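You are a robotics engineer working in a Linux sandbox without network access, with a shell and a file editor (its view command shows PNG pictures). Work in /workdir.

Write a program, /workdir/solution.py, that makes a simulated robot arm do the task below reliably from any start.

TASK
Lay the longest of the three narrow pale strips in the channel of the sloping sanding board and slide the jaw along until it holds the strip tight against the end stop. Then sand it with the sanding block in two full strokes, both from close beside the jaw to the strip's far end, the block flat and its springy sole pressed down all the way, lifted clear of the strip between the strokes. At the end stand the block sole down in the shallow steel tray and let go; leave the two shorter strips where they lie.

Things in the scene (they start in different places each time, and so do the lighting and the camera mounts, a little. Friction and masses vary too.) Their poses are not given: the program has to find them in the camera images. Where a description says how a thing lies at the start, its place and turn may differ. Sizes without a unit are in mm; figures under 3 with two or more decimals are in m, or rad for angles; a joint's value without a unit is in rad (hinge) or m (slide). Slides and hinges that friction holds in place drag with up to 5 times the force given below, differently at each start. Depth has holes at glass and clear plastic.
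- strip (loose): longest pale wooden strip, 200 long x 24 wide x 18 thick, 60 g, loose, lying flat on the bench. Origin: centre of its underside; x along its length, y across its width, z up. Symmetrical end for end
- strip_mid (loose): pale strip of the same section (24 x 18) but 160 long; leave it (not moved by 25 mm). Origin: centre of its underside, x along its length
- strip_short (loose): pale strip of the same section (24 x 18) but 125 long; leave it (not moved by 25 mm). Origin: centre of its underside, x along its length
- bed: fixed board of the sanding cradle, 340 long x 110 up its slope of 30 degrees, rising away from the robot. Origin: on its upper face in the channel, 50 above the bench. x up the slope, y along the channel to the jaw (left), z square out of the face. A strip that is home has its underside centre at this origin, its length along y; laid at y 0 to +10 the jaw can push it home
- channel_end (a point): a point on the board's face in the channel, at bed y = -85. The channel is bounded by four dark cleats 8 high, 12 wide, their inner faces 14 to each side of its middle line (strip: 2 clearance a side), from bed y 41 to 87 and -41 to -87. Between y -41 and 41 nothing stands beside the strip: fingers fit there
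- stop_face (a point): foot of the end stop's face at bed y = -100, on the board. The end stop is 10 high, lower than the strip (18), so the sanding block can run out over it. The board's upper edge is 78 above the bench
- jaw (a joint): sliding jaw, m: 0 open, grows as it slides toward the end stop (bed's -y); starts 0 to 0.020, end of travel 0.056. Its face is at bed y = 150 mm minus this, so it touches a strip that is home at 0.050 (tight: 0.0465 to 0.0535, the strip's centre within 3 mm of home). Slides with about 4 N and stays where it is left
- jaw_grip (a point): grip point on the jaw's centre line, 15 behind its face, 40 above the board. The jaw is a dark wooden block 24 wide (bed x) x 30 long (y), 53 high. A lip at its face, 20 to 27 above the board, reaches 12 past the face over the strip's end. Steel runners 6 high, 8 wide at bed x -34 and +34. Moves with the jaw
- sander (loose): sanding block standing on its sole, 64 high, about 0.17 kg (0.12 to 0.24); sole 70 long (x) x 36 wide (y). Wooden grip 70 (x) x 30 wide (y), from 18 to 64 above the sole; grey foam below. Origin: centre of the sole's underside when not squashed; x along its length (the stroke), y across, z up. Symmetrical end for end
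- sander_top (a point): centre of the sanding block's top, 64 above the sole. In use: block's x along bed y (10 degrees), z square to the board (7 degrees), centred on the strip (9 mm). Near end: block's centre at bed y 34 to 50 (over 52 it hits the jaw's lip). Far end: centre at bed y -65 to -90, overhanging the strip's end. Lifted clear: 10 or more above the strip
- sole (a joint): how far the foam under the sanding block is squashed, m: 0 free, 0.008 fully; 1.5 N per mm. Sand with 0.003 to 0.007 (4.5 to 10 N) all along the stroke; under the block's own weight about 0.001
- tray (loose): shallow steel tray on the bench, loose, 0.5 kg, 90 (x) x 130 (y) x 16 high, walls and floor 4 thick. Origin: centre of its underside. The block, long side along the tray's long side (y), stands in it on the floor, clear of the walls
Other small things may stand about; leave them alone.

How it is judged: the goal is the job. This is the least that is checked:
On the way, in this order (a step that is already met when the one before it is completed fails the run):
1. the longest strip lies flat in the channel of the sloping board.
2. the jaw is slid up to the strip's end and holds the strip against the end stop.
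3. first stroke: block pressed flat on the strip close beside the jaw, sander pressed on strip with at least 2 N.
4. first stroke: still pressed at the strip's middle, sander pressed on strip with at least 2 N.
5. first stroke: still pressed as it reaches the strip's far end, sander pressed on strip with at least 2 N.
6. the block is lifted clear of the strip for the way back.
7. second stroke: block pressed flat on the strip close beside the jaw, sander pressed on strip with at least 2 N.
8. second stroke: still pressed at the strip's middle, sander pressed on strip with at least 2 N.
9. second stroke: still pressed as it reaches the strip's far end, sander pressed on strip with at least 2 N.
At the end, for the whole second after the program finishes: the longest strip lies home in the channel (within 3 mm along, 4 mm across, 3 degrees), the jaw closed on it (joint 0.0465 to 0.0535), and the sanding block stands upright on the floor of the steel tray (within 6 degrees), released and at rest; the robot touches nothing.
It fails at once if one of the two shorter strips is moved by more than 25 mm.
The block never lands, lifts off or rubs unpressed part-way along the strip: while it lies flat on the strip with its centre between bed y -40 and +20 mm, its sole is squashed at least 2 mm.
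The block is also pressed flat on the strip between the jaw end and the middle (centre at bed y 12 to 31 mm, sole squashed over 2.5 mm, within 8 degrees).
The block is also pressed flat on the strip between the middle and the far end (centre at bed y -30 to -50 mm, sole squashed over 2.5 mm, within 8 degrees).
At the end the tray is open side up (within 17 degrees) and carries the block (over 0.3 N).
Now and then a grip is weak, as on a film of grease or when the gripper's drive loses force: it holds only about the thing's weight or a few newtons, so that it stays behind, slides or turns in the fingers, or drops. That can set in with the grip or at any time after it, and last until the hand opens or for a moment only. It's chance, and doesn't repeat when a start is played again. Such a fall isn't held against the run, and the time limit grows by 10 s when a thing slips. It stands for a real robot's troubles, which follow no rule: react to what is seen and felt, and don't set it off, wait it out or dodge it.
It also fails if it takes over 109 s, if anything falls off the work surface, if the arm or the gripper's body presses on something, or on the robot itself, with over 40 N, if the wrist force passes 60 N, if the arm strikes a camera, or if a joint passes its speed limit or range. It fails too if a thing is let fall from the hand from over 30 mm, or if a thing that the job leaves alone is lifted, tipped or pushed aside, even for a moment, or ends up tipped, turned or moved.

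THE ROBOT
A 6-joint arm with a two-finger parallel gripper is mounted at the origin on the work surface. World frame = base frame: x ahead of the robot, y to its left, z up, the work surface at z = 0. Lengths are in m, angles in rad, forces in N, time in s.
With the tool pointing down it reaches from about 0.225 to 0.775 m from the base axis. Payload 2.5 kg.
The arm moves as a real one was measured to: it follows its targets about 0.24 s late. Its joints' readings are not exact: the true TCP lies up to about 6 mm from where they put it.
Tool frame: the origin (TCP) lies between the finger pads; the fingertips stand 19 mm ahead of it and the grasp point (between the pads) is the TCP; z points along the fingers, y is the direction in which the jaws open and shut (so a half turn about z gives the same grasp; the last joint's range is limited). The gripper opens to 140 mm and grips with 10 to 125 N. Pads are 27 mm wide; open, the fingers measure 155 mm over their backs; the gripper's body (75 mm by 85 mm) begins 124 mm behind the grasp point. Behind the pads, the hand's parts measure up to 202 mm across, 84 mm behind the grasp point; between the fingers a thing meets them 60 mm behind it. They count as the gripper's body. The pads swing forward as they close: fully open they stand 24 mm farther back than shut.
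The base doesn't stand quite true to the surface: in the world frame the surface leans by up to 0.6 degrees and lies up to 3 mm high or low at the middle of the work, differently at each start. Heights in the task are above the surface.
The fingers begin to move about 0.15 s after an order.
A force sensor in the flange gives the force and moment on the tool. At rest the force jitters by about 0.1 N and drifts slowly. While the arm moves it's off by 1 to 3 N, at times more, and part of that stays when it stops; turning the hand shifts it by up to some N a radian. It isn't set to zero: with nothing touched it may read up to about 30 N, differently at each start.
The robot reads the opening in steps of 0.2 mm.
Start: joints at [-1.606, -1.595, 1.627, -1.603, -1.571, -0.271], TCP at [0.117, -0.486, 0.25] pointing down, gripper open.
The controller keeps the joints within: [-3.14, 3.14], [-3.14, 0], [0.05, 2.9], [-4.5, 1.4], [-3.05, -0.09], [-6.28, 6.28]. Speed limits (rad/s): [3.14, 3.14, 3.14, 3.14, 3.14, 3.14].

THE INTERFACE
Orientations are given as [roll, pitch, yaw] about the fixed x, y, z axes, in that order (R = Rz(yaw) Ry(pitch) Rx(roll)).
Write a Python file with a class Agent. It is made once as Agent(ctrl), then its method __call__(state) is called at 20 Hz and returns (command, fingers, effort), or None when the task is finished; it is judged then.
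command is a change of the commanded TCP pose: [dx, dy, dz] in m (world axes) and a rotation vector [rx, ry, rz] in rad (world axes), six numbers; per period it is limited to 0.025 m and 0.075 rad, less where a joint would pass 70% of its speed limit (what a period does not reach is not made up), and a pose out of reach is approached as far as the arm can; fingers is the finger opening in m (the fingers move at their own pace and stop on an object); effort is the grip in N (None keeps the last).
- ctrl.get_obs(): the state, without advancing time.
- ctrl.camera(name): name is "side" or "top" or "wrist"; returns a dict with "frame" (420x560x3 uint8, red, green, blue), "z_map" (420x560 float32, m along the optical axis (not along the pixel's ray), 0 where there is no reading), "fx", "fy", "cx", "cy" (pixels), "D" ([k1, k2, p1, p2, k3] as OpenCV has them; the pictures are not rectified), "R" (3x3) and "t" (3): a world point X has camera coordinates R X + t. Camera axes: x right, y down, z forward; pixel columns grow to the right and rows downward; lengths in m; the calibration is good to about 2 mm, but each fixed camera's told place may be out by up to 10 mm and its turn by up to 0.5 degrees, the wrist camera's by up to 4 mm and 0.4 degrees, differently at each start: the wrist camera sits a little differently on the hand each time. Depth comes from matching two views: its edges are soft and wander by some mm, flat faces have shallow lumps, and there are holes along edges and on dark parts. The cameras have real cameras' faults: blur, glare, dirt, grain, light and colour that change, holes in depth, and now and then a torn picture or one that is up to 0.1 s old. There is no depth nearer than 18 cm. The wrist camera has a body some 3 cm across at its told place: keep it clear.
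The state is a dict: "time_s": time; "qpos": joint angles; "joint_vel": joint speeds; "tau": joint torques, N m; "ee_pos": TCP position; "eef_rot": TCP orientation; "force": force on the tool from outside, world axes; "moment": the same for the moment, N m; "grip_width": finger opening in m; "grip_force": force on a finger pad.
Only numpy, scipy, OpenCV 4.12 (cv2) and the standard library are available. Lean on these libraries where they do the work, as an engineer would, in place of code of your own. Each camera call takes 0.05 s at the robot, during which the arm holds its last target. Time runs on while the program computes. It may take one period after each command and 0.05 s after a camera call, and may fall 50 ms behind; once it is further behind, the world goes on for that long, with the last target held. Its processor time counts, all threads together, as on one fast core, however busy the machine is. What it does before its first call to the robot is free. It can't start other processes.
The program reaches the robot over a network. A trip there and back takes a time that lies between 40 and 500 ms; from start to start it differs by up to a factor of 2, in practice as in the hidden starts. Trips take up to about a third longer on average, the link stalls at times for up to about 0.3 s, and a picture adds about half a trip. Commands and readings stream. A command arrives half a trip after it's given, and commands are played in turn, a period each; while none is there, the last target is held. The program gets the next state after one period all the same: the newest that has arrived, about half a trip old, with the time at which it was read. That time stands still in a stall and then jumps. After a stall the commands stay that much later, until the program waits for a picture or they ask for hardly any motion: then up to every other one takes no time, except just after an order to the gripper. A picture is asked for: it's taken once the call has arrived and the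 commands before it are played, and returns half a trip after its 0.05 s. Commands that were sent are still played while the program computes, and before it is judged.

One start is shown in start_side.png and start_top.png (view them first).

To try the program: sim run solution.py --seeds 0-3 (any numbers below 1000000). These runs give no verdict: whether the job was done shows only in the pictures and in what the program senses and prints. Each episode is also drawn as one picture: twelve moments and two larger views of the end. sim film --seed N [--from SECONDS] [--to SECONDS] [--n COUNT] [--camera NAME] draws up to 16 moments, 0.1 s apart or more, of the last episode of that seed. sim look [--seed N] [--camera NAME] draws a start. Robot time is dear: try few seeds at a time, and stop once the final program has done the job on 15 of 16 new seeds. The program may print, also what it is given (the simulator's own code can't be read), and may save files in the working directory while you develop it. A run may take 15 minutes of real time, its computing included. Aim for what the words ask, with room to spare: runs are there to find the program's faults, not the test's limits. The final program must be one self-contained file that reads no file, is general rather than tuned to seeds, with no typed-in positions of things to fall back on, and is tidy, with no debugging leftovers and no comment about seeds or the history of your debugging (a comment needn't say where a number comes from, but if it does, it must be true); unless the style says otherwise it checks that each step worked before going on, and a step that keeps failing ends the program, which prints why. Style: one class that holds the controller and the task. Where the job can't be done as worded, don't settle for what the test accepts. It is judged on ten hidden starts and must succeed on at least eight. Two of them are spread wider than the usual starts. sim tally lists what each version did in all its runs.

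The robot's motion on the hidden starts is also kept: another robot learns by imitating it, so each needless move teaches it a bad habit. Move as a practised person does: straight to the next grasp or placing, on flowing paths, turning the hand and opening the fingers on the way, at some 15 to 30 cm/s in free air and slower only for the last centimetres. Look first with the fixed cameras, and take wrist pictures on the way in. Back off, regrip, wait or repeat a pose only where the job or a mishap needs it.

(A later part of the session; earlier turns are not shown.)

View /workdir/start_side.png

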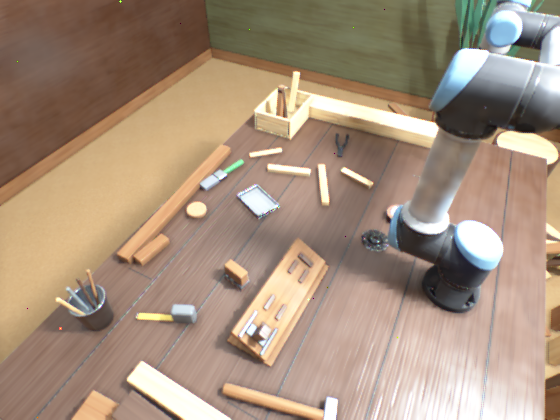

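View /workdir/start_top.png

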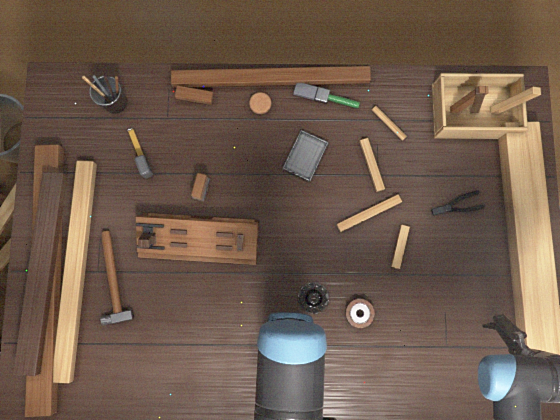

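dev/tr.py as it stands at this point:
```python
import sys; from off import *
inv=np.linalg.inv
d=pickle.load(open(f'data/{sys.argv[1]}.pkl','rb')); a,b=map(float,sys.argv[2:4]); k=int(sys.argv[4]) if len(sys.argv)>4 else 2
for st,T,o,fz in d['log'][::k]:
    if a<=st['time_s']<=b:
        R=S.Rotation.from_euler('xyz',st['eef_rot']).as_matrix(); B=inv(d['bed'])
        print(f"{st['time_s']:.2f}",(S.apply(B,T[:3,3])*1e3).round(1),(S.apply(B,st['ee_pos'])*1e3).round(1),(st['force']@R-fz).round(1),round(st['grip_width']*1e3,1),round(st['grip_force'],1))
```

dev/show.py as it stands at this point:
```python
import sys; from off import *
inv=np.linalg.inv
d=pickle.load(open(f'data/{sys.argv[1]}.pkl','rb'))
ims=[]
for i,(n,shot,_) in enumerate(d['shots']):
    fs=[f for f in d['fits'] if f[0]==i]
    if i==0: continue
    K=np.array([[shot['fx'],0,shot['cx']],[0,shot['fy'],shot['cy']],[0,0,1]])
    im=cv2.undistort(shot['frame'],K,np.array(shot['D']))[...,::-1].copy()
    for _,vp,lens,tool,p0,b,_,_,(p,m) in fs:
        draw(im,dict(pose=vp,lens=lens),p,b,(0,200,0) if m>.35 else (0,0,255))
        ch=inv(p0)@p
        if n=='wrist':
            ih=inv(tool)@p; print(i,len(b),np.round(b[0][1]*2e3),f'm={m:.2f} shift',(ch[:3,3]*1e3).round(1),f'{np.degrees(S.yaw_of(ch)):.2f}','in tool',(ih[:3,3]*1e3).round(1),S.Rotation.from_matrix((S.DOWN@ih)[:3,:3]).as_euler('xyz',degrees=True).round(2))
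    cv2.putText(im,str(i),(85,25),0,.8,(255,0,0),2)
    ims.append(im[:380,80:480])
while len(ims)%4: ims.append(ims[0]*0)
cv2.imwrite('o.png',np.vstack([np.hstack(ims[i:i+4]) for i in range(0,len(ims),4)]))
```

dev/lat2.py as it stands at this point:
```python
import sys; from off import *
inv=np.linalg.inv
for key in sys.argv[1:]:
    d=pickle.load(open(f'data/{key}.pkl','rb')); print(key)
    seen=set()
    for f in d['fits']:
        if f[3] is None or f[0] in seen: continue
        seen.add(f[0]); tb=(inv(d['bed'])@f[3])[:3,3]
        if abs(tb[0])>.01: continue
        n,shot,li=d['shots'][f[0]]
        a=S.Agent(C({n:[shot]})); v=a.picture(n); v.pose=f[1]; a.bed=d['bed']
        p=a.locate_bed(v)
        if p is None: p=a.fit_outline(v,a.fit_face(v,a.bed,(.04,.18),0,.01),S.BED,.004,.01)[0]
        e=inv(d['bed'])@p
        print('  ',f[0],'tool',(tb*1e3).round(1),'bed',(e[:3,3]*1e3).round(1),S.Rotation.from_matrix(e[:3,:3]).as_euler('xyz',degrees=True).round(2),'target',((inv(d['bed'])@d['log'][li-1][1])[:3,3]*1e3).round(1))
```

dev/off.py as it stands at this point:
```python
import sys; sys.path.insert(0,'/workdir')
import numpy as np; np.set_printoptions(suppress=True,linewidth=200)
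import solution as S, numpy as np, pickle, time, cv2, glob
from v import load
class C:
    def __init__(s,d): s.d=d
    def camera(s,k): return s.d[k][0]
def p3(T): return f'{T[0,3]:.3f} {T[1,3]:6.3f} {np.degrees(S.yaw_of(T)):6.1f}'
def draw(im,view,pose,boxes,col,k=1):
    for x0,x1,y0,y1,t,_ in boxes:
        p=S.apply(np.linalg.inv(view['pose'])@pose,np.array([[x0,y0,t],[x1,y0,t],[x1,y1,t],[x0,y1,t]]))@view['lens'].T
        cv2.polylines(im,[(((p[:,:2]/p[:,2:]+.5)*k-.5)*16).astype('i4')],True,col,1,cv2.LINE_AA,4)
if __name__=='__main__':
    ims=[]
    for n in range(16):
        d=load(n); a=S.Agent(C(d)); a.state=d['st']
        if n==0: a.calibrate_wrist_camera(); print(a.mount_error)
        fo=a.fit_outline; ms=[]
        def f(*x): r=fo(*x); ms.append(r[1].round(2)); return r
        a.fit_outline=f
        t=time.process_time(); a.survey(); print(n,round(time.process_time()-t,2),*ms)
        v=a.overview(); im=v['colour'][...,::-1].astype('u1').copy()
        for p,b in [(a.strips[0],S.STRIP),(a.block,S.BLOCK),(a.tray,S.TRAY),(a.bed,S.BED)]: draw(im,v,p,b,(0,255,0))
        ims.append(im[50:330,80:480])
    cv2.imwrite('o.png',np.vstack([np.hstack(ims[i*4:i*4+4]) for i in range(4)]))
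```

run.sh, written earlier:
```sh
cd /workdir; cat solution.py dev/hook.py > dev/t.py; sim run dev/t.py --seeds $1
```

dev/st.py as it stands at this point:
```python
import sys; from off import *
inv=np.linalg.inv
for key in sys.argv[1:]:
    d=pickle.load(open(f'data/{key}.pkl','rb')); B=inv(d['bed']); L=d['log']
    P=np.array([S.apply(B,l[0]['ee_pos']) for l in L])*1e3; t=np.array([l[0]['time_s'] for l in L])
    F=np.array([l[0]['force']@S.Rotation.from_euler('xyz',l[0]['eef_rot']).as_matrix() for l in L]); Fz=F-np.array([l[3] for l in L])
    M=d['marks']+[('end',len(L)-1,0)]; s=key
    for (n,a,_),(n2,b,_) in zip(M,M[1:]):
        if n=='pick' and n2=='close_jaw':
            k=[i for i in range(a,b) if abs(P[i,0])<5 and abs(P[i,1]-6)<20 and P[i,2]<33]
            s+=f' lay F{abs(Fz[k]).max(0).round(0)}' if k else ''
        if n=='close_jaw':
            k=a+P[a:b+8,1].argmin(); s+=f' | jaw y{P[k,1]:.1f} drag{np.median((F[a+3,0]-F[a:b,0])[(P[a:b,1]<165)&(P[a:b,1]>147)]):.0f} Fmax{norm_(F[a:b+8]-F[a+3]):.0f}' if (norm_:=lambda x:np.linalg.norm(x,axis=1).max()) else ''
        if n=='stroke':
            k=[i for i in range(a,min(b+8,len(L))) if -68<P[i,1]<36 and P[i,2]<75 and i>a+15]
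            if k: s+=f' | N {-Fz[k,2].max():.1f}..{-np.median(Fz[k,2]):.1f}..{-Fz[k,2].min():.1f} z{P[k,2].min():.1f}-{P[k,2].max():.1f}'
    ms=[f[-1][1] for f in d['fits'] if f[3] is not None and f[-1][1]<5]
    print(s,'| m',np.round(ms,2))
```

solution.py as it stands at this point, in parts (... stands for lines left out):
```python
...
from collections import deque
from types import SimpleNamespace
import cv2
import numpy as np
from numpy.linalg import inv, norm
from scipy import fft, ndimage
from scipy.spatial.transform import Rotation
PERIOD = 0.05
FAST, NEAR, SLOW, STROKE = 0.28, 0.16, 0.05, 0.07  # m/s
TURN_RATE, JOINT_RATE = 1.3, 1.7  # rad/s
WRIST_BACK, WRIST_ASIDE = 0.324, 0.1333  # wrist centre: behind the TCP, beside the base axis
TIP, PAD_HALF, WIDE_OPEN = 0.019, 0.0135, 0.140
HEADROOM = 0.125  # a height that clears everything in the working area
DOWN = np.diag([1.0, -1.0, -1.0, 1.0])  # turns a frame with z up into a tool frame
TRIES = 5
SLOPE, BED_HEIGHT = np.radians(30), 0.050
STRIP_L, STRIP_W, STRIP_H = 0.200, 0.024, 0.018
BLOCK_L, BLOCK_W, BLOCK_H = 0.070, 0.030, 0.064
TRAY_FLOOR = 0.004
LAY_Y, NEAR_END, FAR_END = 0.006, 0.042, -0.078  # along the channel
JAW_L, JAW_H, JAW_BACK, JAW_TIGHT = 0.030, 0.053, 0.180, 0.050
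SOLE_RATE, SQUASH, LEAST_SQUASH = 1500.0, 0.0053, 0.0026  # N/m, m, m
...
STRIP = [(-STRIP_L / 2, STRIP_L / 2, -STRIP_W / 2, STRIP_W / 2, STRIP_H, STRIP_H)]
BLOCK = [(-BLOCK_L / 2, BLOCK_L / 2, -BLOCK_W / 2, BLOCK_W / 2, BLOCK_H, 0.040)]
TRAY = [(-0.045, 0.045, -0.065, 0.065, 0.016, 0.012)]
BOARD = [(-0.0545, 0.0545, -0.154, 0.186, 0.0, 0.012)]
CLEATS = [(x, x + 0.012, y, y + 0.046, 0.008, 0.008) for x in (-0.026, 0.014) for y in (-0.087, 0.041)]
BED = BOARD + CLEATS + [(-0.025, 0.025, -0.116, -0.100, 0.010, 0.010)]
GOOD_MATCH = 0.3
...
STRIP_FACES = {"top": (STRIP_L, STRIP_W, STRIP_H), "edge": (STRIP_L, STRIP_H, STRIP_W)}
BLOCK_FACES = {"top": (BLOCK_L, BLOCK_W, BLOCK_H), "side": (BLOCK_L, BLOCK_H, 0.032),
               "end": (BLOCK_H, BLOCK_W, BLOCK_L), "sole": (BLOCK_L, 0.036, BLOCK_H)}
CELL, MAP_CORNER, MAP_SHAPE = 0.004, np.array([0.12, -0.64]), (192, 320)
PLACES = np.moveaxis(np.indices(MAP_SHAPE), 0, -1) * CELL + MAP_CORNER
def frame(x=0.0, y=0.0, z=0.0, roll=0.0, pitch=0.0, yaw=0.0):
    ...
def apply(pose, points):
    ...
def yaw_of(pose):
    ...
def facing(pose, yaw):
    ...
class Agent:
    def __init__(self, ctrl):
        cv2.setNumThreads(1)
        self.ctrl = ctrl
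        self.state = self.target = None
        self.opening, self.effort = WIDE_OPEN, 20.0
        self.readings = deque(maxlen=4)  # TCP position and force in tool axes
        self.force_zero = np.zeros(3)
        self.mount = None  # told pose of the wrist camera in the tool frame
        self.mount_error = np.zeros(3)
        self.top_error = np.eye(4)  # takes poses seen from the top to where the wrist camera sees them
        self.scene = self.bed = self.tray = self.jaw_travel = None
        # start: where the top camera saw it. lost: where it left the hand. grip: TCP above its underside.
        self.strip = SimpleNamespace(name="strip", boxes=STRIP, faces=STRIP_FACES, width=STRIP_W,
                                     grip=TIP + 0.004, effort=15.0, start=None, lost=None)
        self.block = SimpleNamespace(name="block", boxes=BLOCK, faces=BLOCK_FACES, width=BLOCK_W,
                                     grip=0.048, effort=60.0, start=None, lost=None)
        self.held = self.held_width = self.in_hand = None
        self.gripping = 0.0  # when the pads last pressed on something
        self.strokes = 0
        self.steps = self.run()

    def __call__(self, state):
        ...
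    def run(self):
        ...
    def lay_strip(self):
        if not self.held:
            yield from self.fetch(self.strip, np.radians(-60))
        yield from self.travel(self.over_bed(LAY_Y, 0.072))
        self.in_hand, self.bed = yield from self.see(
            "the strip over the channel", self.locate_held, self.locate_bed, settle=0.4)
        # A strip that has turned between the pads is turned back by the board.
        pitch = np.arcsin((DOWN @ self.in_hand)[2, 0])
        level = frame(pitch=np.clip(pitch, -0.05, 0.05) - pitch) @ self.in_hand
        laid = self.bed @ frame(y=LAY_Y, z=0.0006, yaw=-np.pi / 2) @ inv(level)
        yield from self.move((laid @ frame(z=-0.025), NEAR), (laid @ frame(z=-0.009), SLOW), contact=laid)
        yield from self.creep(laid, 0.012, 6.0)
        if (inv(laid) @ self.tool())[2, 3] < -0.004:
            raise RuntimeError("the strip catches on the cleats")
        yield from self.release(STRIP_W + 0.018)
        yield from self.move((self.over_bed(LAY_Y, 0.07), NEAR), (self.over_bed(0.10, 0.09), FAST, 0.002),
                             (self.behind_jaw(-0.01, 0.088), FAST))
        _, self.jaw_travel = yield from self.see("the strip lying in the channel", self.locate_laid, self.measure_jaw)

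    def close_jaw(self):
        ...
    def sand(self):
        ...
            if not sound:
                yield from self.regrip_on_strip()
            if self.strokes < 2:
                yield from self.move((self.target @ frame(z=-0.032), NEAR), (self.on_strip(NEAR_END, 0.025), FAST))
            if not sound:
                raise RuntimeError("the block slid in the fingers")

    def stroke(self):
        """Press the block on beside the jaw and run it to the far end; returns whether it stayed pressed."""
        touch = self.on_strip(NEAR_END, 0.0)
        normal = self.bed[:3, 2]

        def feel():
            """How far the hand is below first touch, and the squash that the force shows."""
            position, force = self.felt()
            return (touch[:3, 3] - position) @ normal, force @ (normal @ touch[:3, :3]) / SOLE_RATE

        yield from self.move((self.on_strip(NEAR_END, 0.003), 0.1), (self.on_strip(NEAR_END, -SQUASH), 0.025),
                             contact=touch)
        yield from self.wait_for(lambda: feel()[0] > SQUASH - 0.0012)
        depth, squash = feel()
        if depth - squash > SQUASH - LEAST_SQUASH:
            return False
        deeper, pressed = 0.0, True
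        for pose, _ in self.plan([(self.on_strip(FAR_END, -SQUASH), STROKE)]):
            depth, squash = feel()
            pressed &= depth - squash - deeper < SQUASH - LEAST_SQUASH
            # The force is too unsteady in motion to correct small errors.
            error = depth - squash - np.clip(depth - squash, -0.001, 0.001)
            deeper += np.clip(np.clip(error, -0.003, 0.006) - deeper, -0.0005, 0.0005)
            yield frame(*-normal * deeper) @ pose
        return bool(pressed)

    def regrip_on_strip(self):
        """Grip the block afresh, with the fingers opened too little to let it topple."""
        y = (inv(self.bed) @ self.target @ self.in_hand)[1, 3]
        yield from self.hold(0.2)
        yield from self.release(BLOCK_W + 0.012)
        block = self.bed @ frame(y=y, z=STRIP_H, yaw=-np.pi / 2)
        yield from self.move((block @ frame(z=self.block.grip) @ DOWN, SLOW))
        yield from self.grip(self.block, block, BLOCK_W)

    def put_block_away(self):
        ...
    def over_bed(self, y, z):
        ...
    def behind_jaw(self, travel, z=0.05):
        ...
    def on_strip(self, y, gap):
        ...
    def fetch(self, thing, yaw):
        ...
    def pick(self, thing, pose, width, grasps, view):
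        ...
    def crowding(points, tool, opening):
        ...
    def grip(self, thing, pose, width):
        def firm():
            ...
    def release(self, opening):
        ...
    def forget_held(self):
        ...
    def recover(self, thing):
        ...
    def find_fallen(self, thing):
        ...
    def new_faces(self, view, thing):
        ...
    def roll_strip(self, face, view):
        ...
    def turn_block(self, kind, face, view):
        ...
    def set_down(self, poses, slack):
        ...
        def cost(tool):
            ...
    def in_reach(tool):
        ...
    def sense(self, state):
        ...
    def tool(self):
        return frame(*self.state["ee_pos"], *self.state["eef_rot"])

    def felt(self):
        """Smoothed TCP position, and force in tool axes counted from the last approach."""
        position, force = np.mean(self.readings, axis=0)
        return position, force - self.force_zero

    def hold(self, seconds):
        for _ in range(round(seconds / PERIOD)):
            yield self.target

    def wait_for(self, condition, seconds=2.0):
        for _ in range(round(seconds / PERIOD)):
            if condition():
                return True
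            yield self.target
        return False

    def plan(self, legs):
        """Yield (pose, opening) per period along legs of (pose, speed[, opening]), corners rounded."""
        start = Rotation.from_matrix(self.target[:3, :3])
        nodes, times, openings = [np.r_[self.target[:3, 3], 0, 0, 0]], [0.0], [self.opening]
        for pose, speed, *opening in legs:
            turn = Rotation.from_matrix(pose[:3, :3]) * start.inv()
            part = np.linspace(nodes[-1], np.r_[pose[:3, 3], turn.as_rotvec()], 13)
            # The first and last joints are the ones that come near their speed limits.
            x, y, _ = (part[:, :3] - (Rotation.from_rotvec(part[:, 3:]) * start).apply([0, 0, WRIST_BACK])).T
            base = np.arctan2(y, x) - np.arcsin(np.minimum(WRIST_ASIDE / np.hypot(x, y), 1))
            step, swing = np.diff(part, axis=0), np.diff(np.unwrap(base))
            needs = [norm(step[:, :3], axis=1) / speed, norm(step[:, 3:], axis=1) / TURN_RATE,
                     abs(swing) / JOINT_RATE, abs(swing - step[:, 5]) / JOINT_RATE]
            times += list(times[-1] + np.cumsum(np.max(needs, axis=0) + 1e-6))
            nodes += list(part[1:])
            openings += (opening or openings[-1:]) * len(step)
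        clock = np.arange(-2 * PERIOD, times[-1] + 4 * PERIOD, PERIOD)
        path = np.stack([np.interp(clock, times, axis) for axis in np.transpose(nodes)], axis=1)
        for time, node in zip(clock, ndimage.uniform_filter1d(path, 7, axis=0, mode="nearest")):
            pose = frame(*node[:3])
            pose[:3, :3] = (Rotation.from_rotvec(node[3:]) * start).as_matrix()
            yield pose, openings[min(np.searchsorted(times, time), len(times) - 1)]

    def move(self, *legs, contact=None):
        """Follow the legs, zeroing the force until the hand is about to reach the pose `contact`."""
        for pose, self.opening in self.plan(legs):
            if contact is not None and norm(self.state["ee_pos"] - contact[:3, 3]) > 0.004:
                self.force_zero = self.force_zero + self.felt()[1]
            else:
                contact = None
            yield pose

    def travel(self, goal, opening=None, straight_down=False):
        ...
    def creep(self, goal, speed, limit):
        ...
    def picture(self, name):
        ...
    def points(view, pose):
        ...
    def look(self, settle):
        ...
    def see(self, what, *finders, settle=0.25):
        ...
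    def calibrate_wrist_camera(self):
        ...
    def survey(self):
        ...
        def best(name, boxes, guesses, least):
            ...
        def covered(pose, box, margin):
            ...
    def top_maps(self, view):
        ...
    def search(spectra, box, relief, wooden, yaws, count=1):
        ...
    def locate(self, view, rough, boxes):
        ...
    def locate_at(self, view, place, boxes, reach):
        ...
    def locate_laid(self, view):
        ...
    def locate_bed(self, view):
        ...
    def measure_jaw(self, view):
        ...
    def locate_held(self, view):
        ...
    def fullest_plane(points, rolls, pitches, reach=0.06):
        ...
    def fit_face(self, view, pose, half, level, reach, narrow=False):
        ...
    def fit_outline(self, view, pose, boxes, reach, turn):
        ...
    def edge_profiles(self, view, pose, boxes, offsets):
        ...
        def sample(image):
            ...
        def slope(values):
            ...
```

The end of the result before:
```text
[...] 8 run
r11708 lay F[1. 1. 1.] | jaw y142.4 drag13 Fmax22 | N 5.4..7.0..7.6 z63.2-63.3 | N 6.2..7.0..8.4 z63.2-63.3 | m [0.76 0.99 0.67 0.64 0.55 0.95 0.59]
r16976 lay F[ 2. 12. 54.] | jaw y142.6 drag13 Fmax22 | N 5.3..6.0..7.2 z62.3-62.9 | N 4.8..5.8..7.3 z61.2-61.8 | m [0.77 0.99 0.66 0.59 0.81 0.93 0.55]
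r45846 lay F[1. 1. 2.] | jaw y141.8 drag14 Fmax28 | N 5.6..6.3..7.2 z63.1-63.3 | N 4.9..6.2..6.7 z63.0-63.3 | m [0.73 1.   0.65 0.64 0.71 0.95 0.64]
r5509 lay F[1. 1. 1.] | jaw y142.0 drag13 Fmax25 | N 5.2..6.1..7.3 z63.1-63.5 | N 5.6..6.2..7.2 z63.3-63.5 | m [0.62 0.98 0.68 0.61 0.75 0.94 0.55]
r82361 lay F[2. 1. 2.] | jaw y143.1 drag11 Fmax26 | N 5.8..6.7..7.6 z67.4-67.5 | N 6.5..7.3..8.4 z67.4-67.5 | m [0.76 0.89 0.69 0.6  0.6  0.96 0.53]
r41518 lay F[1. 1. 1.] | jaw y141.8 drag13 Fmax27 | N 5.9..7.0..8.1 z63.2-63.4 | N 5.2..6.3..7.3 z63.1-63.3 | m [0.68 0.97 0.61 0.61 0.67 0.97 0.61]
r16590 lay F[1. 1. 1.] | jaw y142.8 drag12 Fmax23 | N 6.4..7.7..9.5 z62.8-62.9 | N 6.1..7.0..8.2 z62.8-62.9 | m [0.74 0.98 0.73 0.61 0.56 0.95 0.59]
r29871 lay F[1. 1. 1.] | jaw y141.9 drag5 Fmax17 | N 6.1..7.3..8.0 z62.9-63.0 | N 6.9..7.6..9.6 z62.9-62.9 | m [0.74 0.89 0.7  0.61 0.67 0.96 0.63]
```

```bash
cd /workdir/dev; python3 tr.py r16976 8.3 11.8 1; python3 show.py r16976; python3 lat2.py r16976 r82361;  python3 show.py r82361 | tail -8; python3 show.py r16976 >/dev/null
```

View /workdir/dev/o.png

```text
8.31 [ 4.8  3.2 71. ] [ 12.2 -12.2  92.3] [ 1.9  4.8 -0.9] 23.0 16.8
8.36 [ 4.8  3.2 71. ] [10.1 -7.6 89.8] [ 1.5  5.2 -0. ] 23.0 16.8
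8.40 [ 4.8  3.2 71. ] [ 8.7 -4.7 87.3] [1.8 5.  0.9] 23.0 16.8
8.45 [ 4.8  3.2 71. ] [ 7.5 -2.2 84. ] [2.5 5.2 1.5] 23.0 16.8
8.51 [ 4.8  3.2 71. ] [ 6.5 -0.3 80.4] [ 1.7  5.2 -0.5] 23.0 16.8
8.54 [ 4.8  3.2 71. ] [ 6.1  0.5 78.6] [ 2.9  5.6 -0.8] 23.0 16.8
8.61 [ 4.8  3.2 71. ] [ 5.5  1.6 75.8] [ 1.8  5.2 -0.2] 23.0 16.8
8.65 [ 4.8  3.2 71. ] [ 5.3  2.1 74.5] [1.9 5.4 0.1] 23.0 16.8
8.71 [ 4.6  3.2 69.9] [ 5.   2.5 73.2] [-0.3 -0.7  0. ] 23.0 16.8
9.12 [ 4.1  3.3 67.7] [ 4.7  3.1 71.1] [ 0.7 -0.6  0.1] 22.7 21.8
9.20 [ 3.3  3.5 64.5] [ 4.7  3.2 71. ] [ 0.3 -0.3  0.1] 22.7 21.8
9.24 [ 2.6  3.6 60.9] [ 4.7  3.2 71. ] [ 0.1 -0.   0. ] 22.7 21.8
9.30 [ 1.9  3.7 57. ] [ 4.7  3.2 71. ] [ 0.2  0.2 -0.3] 22.7 21.8
9.35 [ 1.2  3.9 52.8] [ 4.7  3.2 70.9] [-0.4  0.1  0. ] 22.7 21.8
9.40 [ 0.5  4.  48.2] [ 4.7  3.2 70.7] [ 0.2 -0.   0. ] 22.7 21.8
9.45 [ 0.   4.1 44.3] [ 4.6  3.2 70.1] [ 0.2  0.1 -0.2] 22.7 21.8
9.49 [-0.2  4.2 41.2] [ 4.4  3.3 69.2] [0.  0.1 0.1] 22.7 21.8
9.55 [-0.2  4.2 39. ] [ 4.1  3.4 67.4] [ 0.1 -0.1  0.2] 22.7 21.8
9.60 [-0.2  4.2 37.1] [ 3.6  3.5 65.1] [-0.2  0.4 -0.3] 22.7 21.8
9.65 [-0.2  4.3 35.6] [ 3.1  3.6 62.3] [-0.3  0.3 -0.1] 22.7 21.8
9.70 [-0.2  4.3 34.5] [ 2.6  3.7 59.1] [ 0.  -0.1 -0.3] 22.7 21.8
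9.74 [-0.2  4.3 33.7] [ 2.1  3.8 56.2] [-0.8 -0.8  0.2] 22.7 21.8
9.80 [-0.2  4.3 33.3] [ 1.4  3.9 52. ] [ 0.8 -0.2  0.2] 22.7 21.8
9.85 [-0.2  4.3 33.2] [ 0.9  4.  48.7] [ 0.2 -0.3  0.4] 22.7 21.8
9.90 [-0.2  4.3 33.2] [ 0.6  4.1 45.6] [ 0.  -0.4  0. ] 22.7 21.8
9.95 [-0.2  4.3 33.2] [ 0.3  4.1 42.9] [-0.2  0.3  1.2] 22.7 21.8
10.00 [-0.2  4.3 33.2] [ 0.1  4.2 40.6] [-0.8  1.1  0.6] 22.7 21.8
10.04 [-0.2  4.3 33. ] [-0.   4.2 39. ] [-0.2  1.6  0.1] 22.7 21.8
10.10 [-0.2  4.3 32.4] [-0.1  4.2 37.1] [ 0.1  0.8 -0.1] 22.7 21.8
10.13 [-0.2  4.3 31.8] [-0.2  4.2 36.3] [0.  0.3 0.1] 22.7 21.8
10.20 [-0.2  4.3 31.2] [-0.3  4.2 35.1] [-0.3  0.4 -0.3] 22.7 21.8
10.24 [-0.2  4.3 30.6] [-0.3  4.2 34.5] [-0.1  0.2  0.3] 22.7 21.8
10.29 [-0.2  4.3 30. ] [-0.3  4.3 34.1] [-0.5  0.3 -0.2] 22.7 21.8
10.35 [-0.2  4.3 29.4] [-0.3  4.3 33.7] [0.1 0.8 0.4] 22.7 21.8
10.40 [-0.2  4.3 28.8] [-0.3  4.3 33.4] [-0.2  0.7  0.5] 22.7 21.8
10.45 [-0.2  4.3 28.2] [-0.3  4.3 33. ] [-0.6  0.8  0.1] 22.7 21.8
10.48 [-0.2  4.3 27.6] [-0.3  4.3 32.7] [-0.5  0.8  0.3] 22.7 21.8
10.53 [-0.2  4.3 27. ] [-0.3  4.3 32.3] [-0.4  0.9  0. ] 22.7 21.8
10.60 [-0.2  4.3 26.4] [-0.3  4.3 31.6] [-0.5  0.7 -0.1] 22.7 21.8
10.65 [-0.2  4.3 25.8] [-0.3  4.3 31.1] [-0.3  0.8  0.6] 22.7 21.8
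10.70 [-0.2  4.3 25.2] [-0.3  4.3 30.5] [-0.5  0.5  0.2] 22.7 21.8
10.75 [-0.2  4.4 24.6] [-0.3  4.3 29.9] [-0.3  0.6 -0. ] 22.7 21.8
10.80 [-0.2  4.4 24.2] [-0.3  4.3 29.4] [-0.1  0.5  0.2] 22.7 21.8
10.85 [-0.2  4.4 24.2] [-0.3  4.3 28.8] [-0.4  0.3 -0.6] 22.7 21.8
10.90 [-0.2  4.4 24.2] [-0.3  4.3 28.2] [-0.3  0.3 -0.2] 22.7 21.8
10.93 [-0.2  4.4 24.2] [-0.3  4.3 27.8] [-0.2  0.8 -0.1] 22.7 21.8
11.00 [-0.2  4.4 24.2] [-0.3  4.3 27.1] [-0.4  0.5  0.3] 22.7 21.8
11.05 [-0.2  4.4 24.2] [-0.3  4.3 26.5] [-0.2  0.7  0.4] 22.7 21.8
11.10 [-0.2  4.4 24.2] [-0.2  4.3 25.9] [  0.9   6.1 -24. ] 22.7 23.9
11.14 [-0.2  4.3 25.9] [ 0.2  4.4 25.9] [  0.9   9.7 -41.4] 22.7 25.4
11.19 [-0.2  4.3 25.9] [ 0.7  4.4 25.8] [  1.9  11.9 -53.8] 22.7 26.5
11.24 [-0.2  4.3 25.9] [ 0.8  4.5 25.6] [  1.7   9.3 -46.9] 22.7 26.1
11.29 [-0.2  4.3 25.9] [ 1.   4.5 25.5] [  2.1   9.6 -46.6] 22.7 26.0
11.33 [-0.2  4.3 25.9] [ 1.   4.5 25.4] [  1.6   9.3 -48.6] 22.7 26.3
11.39 [-0.2  4.3 25.9] [ 1.   4.5 25.4] [  1.4   7.3 -44.1] 22.7 26.1
11.45 [-0.2  4.3 25.9] [ 1.   4.5 25.4] [  0.5   4.8 -30.1] 22.7 24.7
11.50 [-0.2  4.3 25.9] [ 0.9  4.5 25.5] [-0.3 -1.7 -9. ] 22.7 22.8
11.55 [-0.2  4.4 27. ] [ 0.4  4.5 25.5] [ 0.2  0.4 -0.1] 26.7 0.0
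11.60 [-0.2  4.5 29.3] [-0.1  4.4 25.4] [ 0.3  0.7 -0.3] 38.9 0.0
11.65 [-0.2  4.6 32.7] [-0.1  4.4 25.5] [ 0.3  0.4 -0.4] 42.0 0.0
11.69 [-0.1  4.8 37.3] [-0.2  4.4 25.6] [ 0.2  0.4 -0.2] 42.0 0.0
11.75 [-0.1  5.  43. ] [-0.2  4.3 25.7] [ 0.2  0.7 -0.1] 42.0 0.0
11.80 [-0.1  6.2 49.5] [-0.2  4.4 25.7] [-0.1  0.8 -0. ] 42.0 0.0
2 1 200.0 m=0.77 shift [-1.9 -5.6  0. ] 0.64 in tool [  1.4   2.  141.9] [-0.72 -0.46  1.08]
3 1 200.0 m=0.99 shift [1.6 0.2 0. ] -0.06 in tool [-1.4 -0.2 23.6] [ 0.   -0.5  -0.06]
3 1 200.0 m=9.00 shift [-1.4  0.2 -0.6] -0.06 in tool [-1.4 -0.2 23.6] [ 0.   -0.5  -0.06]
3 6 109.0 m=0.66 shift [-4.8  2.7  0. ] 1.66 in tool [ 3.1  4.7 71.5] [ 0.02  0.   91.63]
4 1 200.0 m=0.59 shift [-0.9 -0.3  0. ] -0.11 in tool [185.3   0.9  88. ] [ 0.05 -0.01 -0.12]
5 1 70.0 m=0.81 shift [3.1 0.6 0. ] 1.70 in tool [  6.9   5.2 145.5] [-0.9   0.15  3.2 ]
6 1 70.0 m=9.00 shift [-2.4  0.  -2.1] 0.00 in tool [-2.4 -0.  50.1] [-0.   -0.39  0.  ]
7 1 70.0 m=9.00 shift [-0.1 -0.   1.1] -0.00 in tool [-2.5  0.  49. ] [-0.   -0.44  0.  ]
8 1 70.0 m=9.00 shift [-0.2  0.   0.9] -0.00 in tool [-2.7 -0.  48. ] [ 0.   -0.53 -0.  ]
8 1 90.0 m=0.93 shift [ 5.  -5.9  0. ] 1.91 in tool [ -7.8   4.5 112.3] [  1.07  -0.17 -88.05]
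9 1 70.0 m=0.55 shift [3.6 0.4 0. ] 0.32 in tool [  0.8  -0.1 122.5] [-0.03 -0.52  0.32]
r16976
   3 tool [ 4.8  3.  71.5] bed [ 0. -0.  0.] [ 0.01  0.01 -0.  ] target [ 4.8  3.2 71. ]
   4 tool [  0.6 192.1  88. ] bed [1.7 0.2 1.1] [ 0.3   0.01 -0.19] target [  0.  203.5  88. ]
   6 tool [  0.3  41.7 103.6] bed [0.6 0.8 0.5] [ 0.05 -0.05 -0.06] target [  0.  42. 101.]
   7 tool [-0.1 34.4 92.8] bed [0.4 0.2 0.4] [ 0.05  0.02 -0.06] target [-0.  39.3 93.1]
r82361
   3 tool [ 7.3  3.4 72.6] bed [0.2 0.  0. ] [ 0.03 -0.03 -0.06] target [ 7.2  3.6 72.1]
   4 tool [  0.2 199.2  88. ] bed [ 1.   0.6 -0. ] [ 0.25 -0.05 -0.06] target [ -0.  203.5  88. ]
   6 tool [  0.2  41.7 102.9] bed [0.4 0.8 0.1] [ 0.11 -0.06  0.  ] target [ -0.  42. 101.]
   7 tool [-0.1 32.3 97.3] bed [0.4 0.4 0.2] [ 0.08 -0.12 -0.06] target [ 0.  37.4 97.5]
3 6 109.0 m=0.69 shift [-5.8  2.3 -0. ] 0.83 in tool [ 3.5  5.9 72.7] [-0.03 -1.09 90.82]
4 1 200.0 m=0.60 shift [-0.6 -1.2 -0. ] -0.21 in tool [192.6   1.5  88. ] [ 0.02 -0.   -0.22]
5 1 70.0 m=0.60 shift [0.  2.5 0. ] 0.21 in tool [  3.9  -3.2 143.5] [ 0.41 -0.69  0.53]
6 1 70.0 m=9.00 shift [-2.6 -0.  -6.6] -0.00 in tool [-2.6  0.  54.6] [-0.   -2.08 -0.  ]
7 1 70.0 m=9.00 shift [0.1 0.  0. ] 0.00 in tool [-2.5  0.  54.6] [ 0.   -2.03  0.  ]
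8 1 70.0 m=9.00 shift [-0.  -0.  -0.1] 0.00 in tool [-2.6  0.  54.8] [-0.   -2.08  0.  ]
8 1 90.0 m=0.96 shift [ 5.9  0.  -0. ] 1.06 in tool [ -2.    5.2 124. ] [  2.08   0.99 -88.99]
9 1 70.0 m=0.53 shift [3.4 0.4 0. ] 0.64 in tool [  0.9  -0.1 129. ] [-0.05 -2.1   0.64]
```

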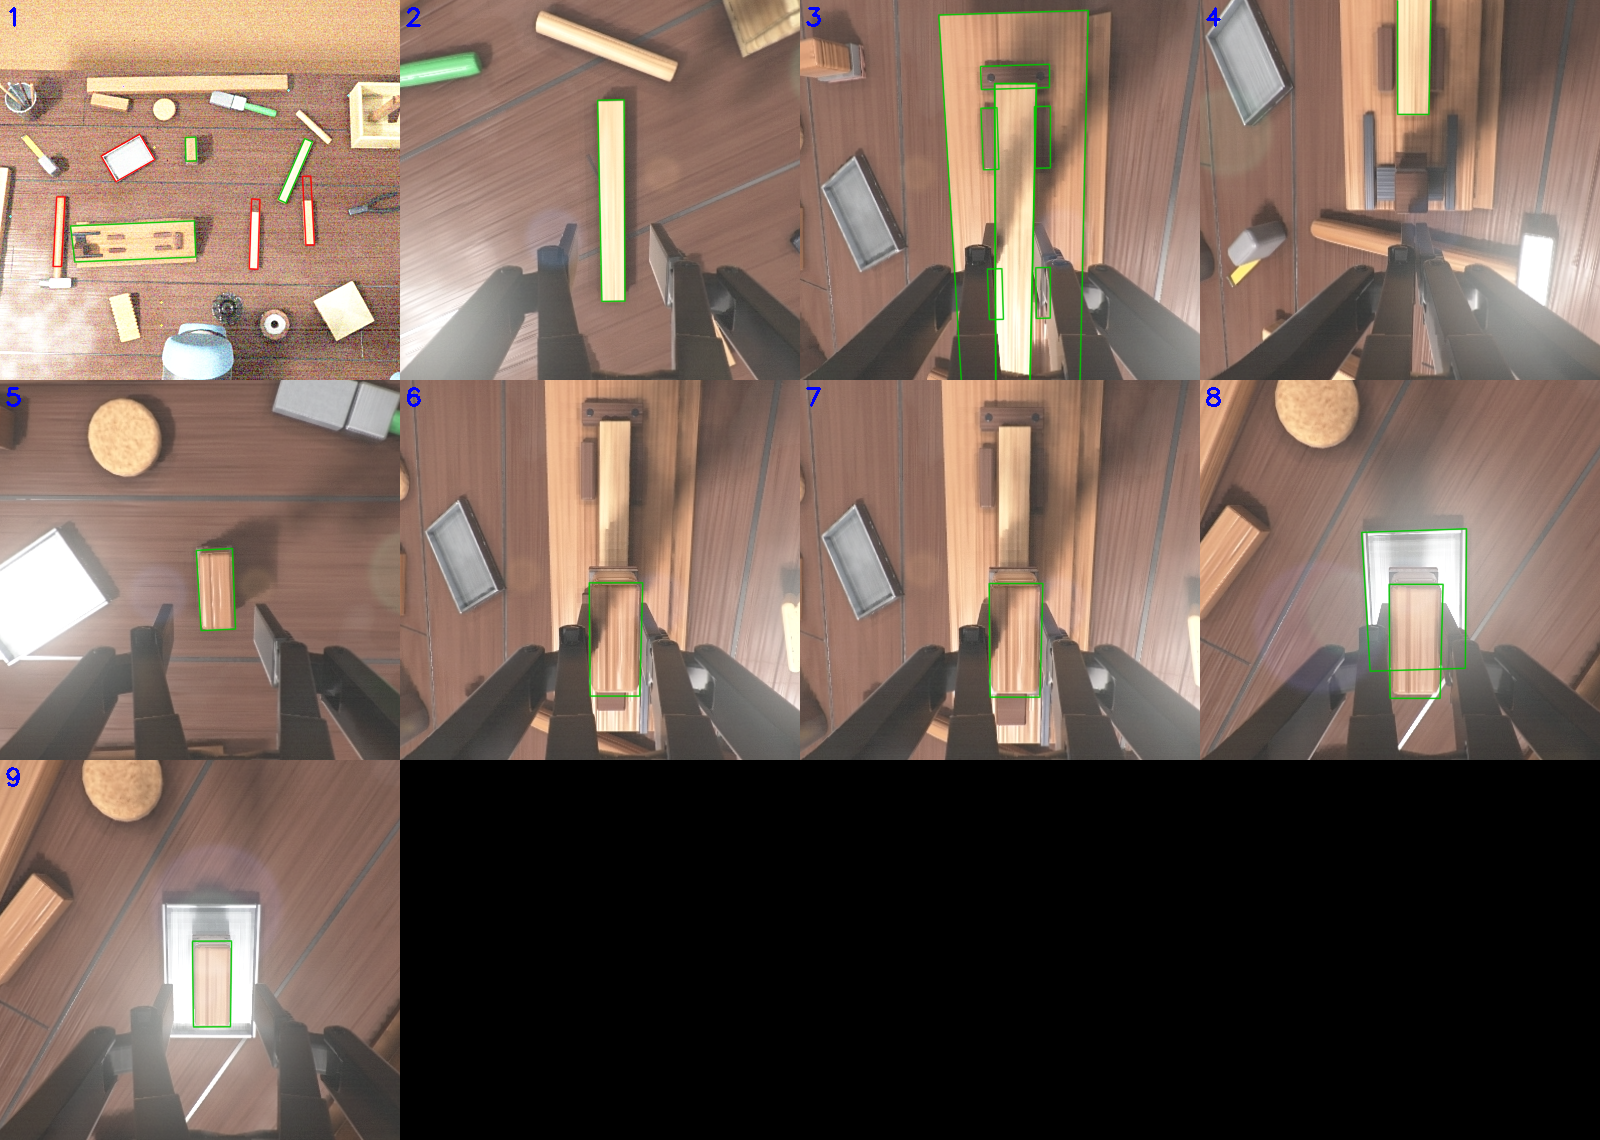

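```bash
cd /workdir; python3 - <<'E'
s=open('solution.py').read()
def rep(a,b):
    global s
    assert a in s,a
    s=s.replace(a,b)
def between(a,b,new):
    global s
    i=s.index(a); j=s.index(b,i); s=s[:i]+new+s[j:]
between("    def stroke","    def regrip_on_strip",'''    def stroke(self):
        """Press the block on beside the jaw and run it to the far end; returns whether it stayed pressed."""
        touch, normal = self.on_strip(NEAR_END, 0.0), self.bed[:3, 2]
        down, _ = self.plan(self.target, [(self.on_strip(NEAR_END, 0.002), 0.12),
                                          (self.on_strip(NEAR_END, -SQUASH), 0.011)])
        along, _ = self.plan(down[-1], [(self.on_strip(FAR_END, -SQUASH), STROKE)])
        deeper, sound = 0.0, True
        for pose in down + down[-1:] * 3 + along:
            position, force = self.felt()
            depth = (touch[:3, 3] - position) @ normal
            squash = force @ (normal @ touch[:3, :3]) / SOLE_RATE
            if depth < -0.012:
                self.tare()
            # How much of the hand's travel has not gone into the sole.
            give = depth - squash if depth > 0 or (depth > -0.012 and squash > 0.0015) else 0.0
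            if give > SQUASH - LEAST_SQUASH:
                sound, self.effort = False, 100.0
            if not sound and norm((pose - touch)[:3, 3]) < 0.014:
                break
            # The force is too unsteady in motion to correct the last millimetre.
            wanted = min(give - np.clip(give, -0.001, 0.001), 0.006)
            deeper += np.clip(wanted - deeper, -0.0015, 0.0005)
            yield frame(*-normal * deeper) @ pose
        return sound

''')
rep('''    def plan(self, legs):
        """Yield (pose, opening) per period along legs of (pose, speed[, opening]), corners rounded."""
        start = Rotation.from_matrix(self.target[:3, :3])
        nodes, times, openings = [np.r_[self.target[:3, 3], 0, 0, 0]], [0.0], [self.opening]
''','''    def plan(self, origin, legs):
        """The poses and finger openings, one per period, along legs of (pose, speed[, opening]), corners rounded."""
        start = Rotation.from_matrix(origin[:3, :3])
        nodes, times, openings = [np.r_[origin[:3, 3], 0, 0, 0]], [0.0], [self.opening]
''')
between("        for time, node in zip(clock","    def move(",'''        path = ndimage.uniform_filter1d(path, 7, axis=0, mode="nearest")
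        poses = np.tile(np.eye(4), (len(path), 1, 1))
        poses[:, :3, 3], poses[:, :3, :3] = path[:, :3], (Rotation.from_rotvec(path[:, 3:]) * start).as_matrix()
        return list(poses), np.take(openings, np.searchsorted(times, clock), mode="clip").tolist()

''')
rep("for pose, self.opening in self.plan(legs):","for pose, self.opening in zip(*self.plan(self.target, legs)):")
rep("                self.force_zero = self.force_zero + self.felt()[1]\n","                self.tare()\n")
rep('''    def hold(self''','''    def tare(self):
        self.force_zero = np.mean(self.readings, axis=0)[1]

    def hold(self''')
rep("counted from the last approach","counted from the last `tare`")
rep("effort=15.0","effort=10.0"); rep("effort=60.0","effort=25.0")
rep("        # start: where the top camera saw it. lost: where it left the hand. grip: TCP above its underside.\n",
"        # start: where the top camera saw it. lost: where it left the hand. grip: TCP above its underside.\n        # The efforts are light, so that a thing that meets something early slides in the fingers.\n")
rep("z=0.0006, yaw","z=0.002, yaw"); rep("(laid @ frame(z=-0.009), SLOW)","(laid @ frame(z=-0.008), SLOW)")
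rep("[2, 3] < -0.004:","[2, 3] < -0.0035:")
open('solution.py','w').write(s)
E
cd dev; cat > go.sh <<'E'
cd /workdir/dev; bash run.sh $1 | tee last.txt | grep -v -e printed -e drawn -e Done: | cut -c1-260; echo done: $(grep -c Done: last.txt);  K=$(grep -o 'r[0-9]* mount' last.txt | cut -d' ' -f1); python3 st.py $K; python3 ih.py $K
E
cat > ih.py <<'E'
import sys; from off import *
inv=np.linalg.inv
for key in sys.argv[1:]:
    d=pickle.load(open(f'data/{key}.pkl','rb')); s=key
    for f in d['fits']:
        if f[-1][1]>5:
            ih=inv(f[3])@f[-1][0]; s+=f' ({ih[0,3]*1e3:.1f},{ih[2,3]*1e3:.1f},{np.degrees(np.arcsin(ih[2,0])):.1f})'
    print(s)
E
bash go.sh 16-21
```

```text
seed 16: ran (37.98 s, 0.33 s of it while the program computed)
  peaks (forces smoothed over 0.04 s; joint_speed as a share of its limit): {'wrist_N': 23.18, 'joint_speed': 0.53}
    r99792 mount [-1.4 -1.6 -5. ] lay_strip@0.0 pick@3.6 close_jaw@13.2 sand@16.8 pick@18.3 stroke@22.3 stroke@27.3 put_block_away@31.1
seed 17: ran (38.25 s, 0.36 s of it while the program computed)
  peaks (forces smoothed over 0.04 s; joint_speed as a share of its limit): {'wrist_N': 21.97, 'joint_speed': 0.48}
    r92711 mount [ 3.1 -1.5 -6. ] lay_strip@0.0 pick@2.8 close_jaw@12.5 sand@15.8 pick@17.5 stroke@22.2 stroke@27.2 put_block_away@31.1
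seed 18: ran (37.73 s, 0.36 s of it while the program computed)
  peaks (forces smoothed over 0.04 s; joint_speed as a share of its limit): {'wrist_N': 19.93, 'joint_speed': 0.46}
    r98292 mount [-1.4 -0.3 -4.9] lay_strip@0.0 pick@3.4 close_jaw@12.8 sand@16.1 pick@17.7 stroke@22.0 stroke@27.1 put_block_away@30.8
seed 19: ran (36.77 s, 0.36 s of it while the program computed)
  peaks (forces smoothed over 0.04 s; joint_speed as a share of its limit): {'wrist_N': 18.37, 'joint_speed': 0.44}
    r10439 mount [ 0.4 -2.9 -3.7] lay_strip@0.0 pick@3.1 close_jaw@12.3 sand@15.4 pick@17.2 stroke@21.2 stroke@26.2 put_block_away@29.9
seed 20: ran (47.61 s, 0.33 s of it while the program computed)
  peaks (forces smoothed over 0.04 s; joint_speed as a share of its limit): {'wrist_N': 25.53, 'joint_speed': 0.37}
    31.0 s, sand: the block slid in the fingers
    r33299 mount [ 0.7 -0.9 -4.4] lay_strip@0.0 pick@3.2 close_jaw@13.5 sand@17.1 pick@19.5 stroke@24.3 regrip_on_strip@28.3 sand@31.0 stroke@31.3 stroke@36.4 put_block_away@40.3
seed 21: ran (37.39 s, 0.32 s of it while the program computed)
  peaks (forces smoothed over 0.04 s; joint_speed as a share of its limit): {'wrist_N': 27.28, 'joint_speed': 0.42}
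    r33216 mount [ 1.8 -0.7 -3.3] lay_strip@0.0 pick@3.1 close_jaw@12.6 sand@15.6 pick@17.7 stroke@21.7 stroke@26.7 put_block_away@30.4
6 run
done: 6
r99792 lay F[2. 1. 1.] | jaw y142.2 drag14 Fmax24 | N 5.2..6.7..7.9 z63.4-63.5 | N 5.8..6.6..7.9 z63.4-63.5 | m [0.66 0.95 0.69 0.6  0.56 0.91 0.5 ]
r92711 lay F[1. 1. 1.] | jaw y142.4 drag10 Fmax24 | N 6.0..7.3..8.6 z67.2-67.4 | N 5.5..7.3..8.6 z67.2-67.4 | m [0.74 1.   0.67 0.59 0.59 0.88 0.61]
r98292 lay F[1. 1. 1.] | jaw y142.4 drag11 Fmax21 | N 7.7..9.0..10.3 z64.2-65.0 | N 6.2..7.3..8.7 z65.1-65.2 | m [0.76 0.96 0.73 0.58 0.62 0.95 0.65]
r10439 lay F[1. 1. 1.] | jaw y142.3 drag7 Fmax20 | N 4.8..6.6..7.4 z63.6-63.9 | N 4.9..6.0..7.9 z63.5-63.9 | m [0.63 0.95 0.71 0.58 0.56 0.92 0.51]
r33299 lay F[1. 1. 2.] | jaw y142.2 drag13 Fmax26 | N 3.9..4.6..6.9 z60.3-62.9 | N 6.5..7.4..8.6 z61.5-61.6 | N 6.8..7.7..8.8 z61.5-61.6 | m [0.75 0.99 0.71 0.6  0.66 0.96 0.63]
r33216 lay F[1. 1. 1.] | jaw y142.9 drag7 Fmax29 | N 5.8..7.2..8.1 z62.3-62.4 | N 6.0..7.2..7.9 z62.3-62.4 | m [0.68 0.97 0.73 0.59 0.67 0.96 0.61]
r99792 (0.1,23.6,-0.0) (-3.5,50.6,-0.1) (-3.6,50.6,-0.1) (-3.5,50.7,-0.1)
r92711 (-0.8,23.7,0.0) (-1.4,54.6,-0.8) (-1.5,54.6,-0.8) (-1.4,54.7,-0.8)
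r98292 (-0.0,23.1,-0.9) (-2.9,50.0,0.8) (-2.8,52.3,0.3) (-2.6,52.4,0.4)
r10439 (-15.5,30.2,0.0) (-3.9,51.0,-0.4) (-3.9,51.0,-0.4) (-3.7,51.1,-0.5)
r33299 (-0.3,23.5,-0.1) (-3.5,50.1,-0.3) (-4.6,48.7,-0.2) (-4.6,48.7,-0.2) (-4.5,48.8,-0.2)
r33216 (-0.8,23.1,-0.7) (-2.6,49.5,-0.6) (-2.5,49.5,-0.6) (-2.7,49.6,-0.6)
```

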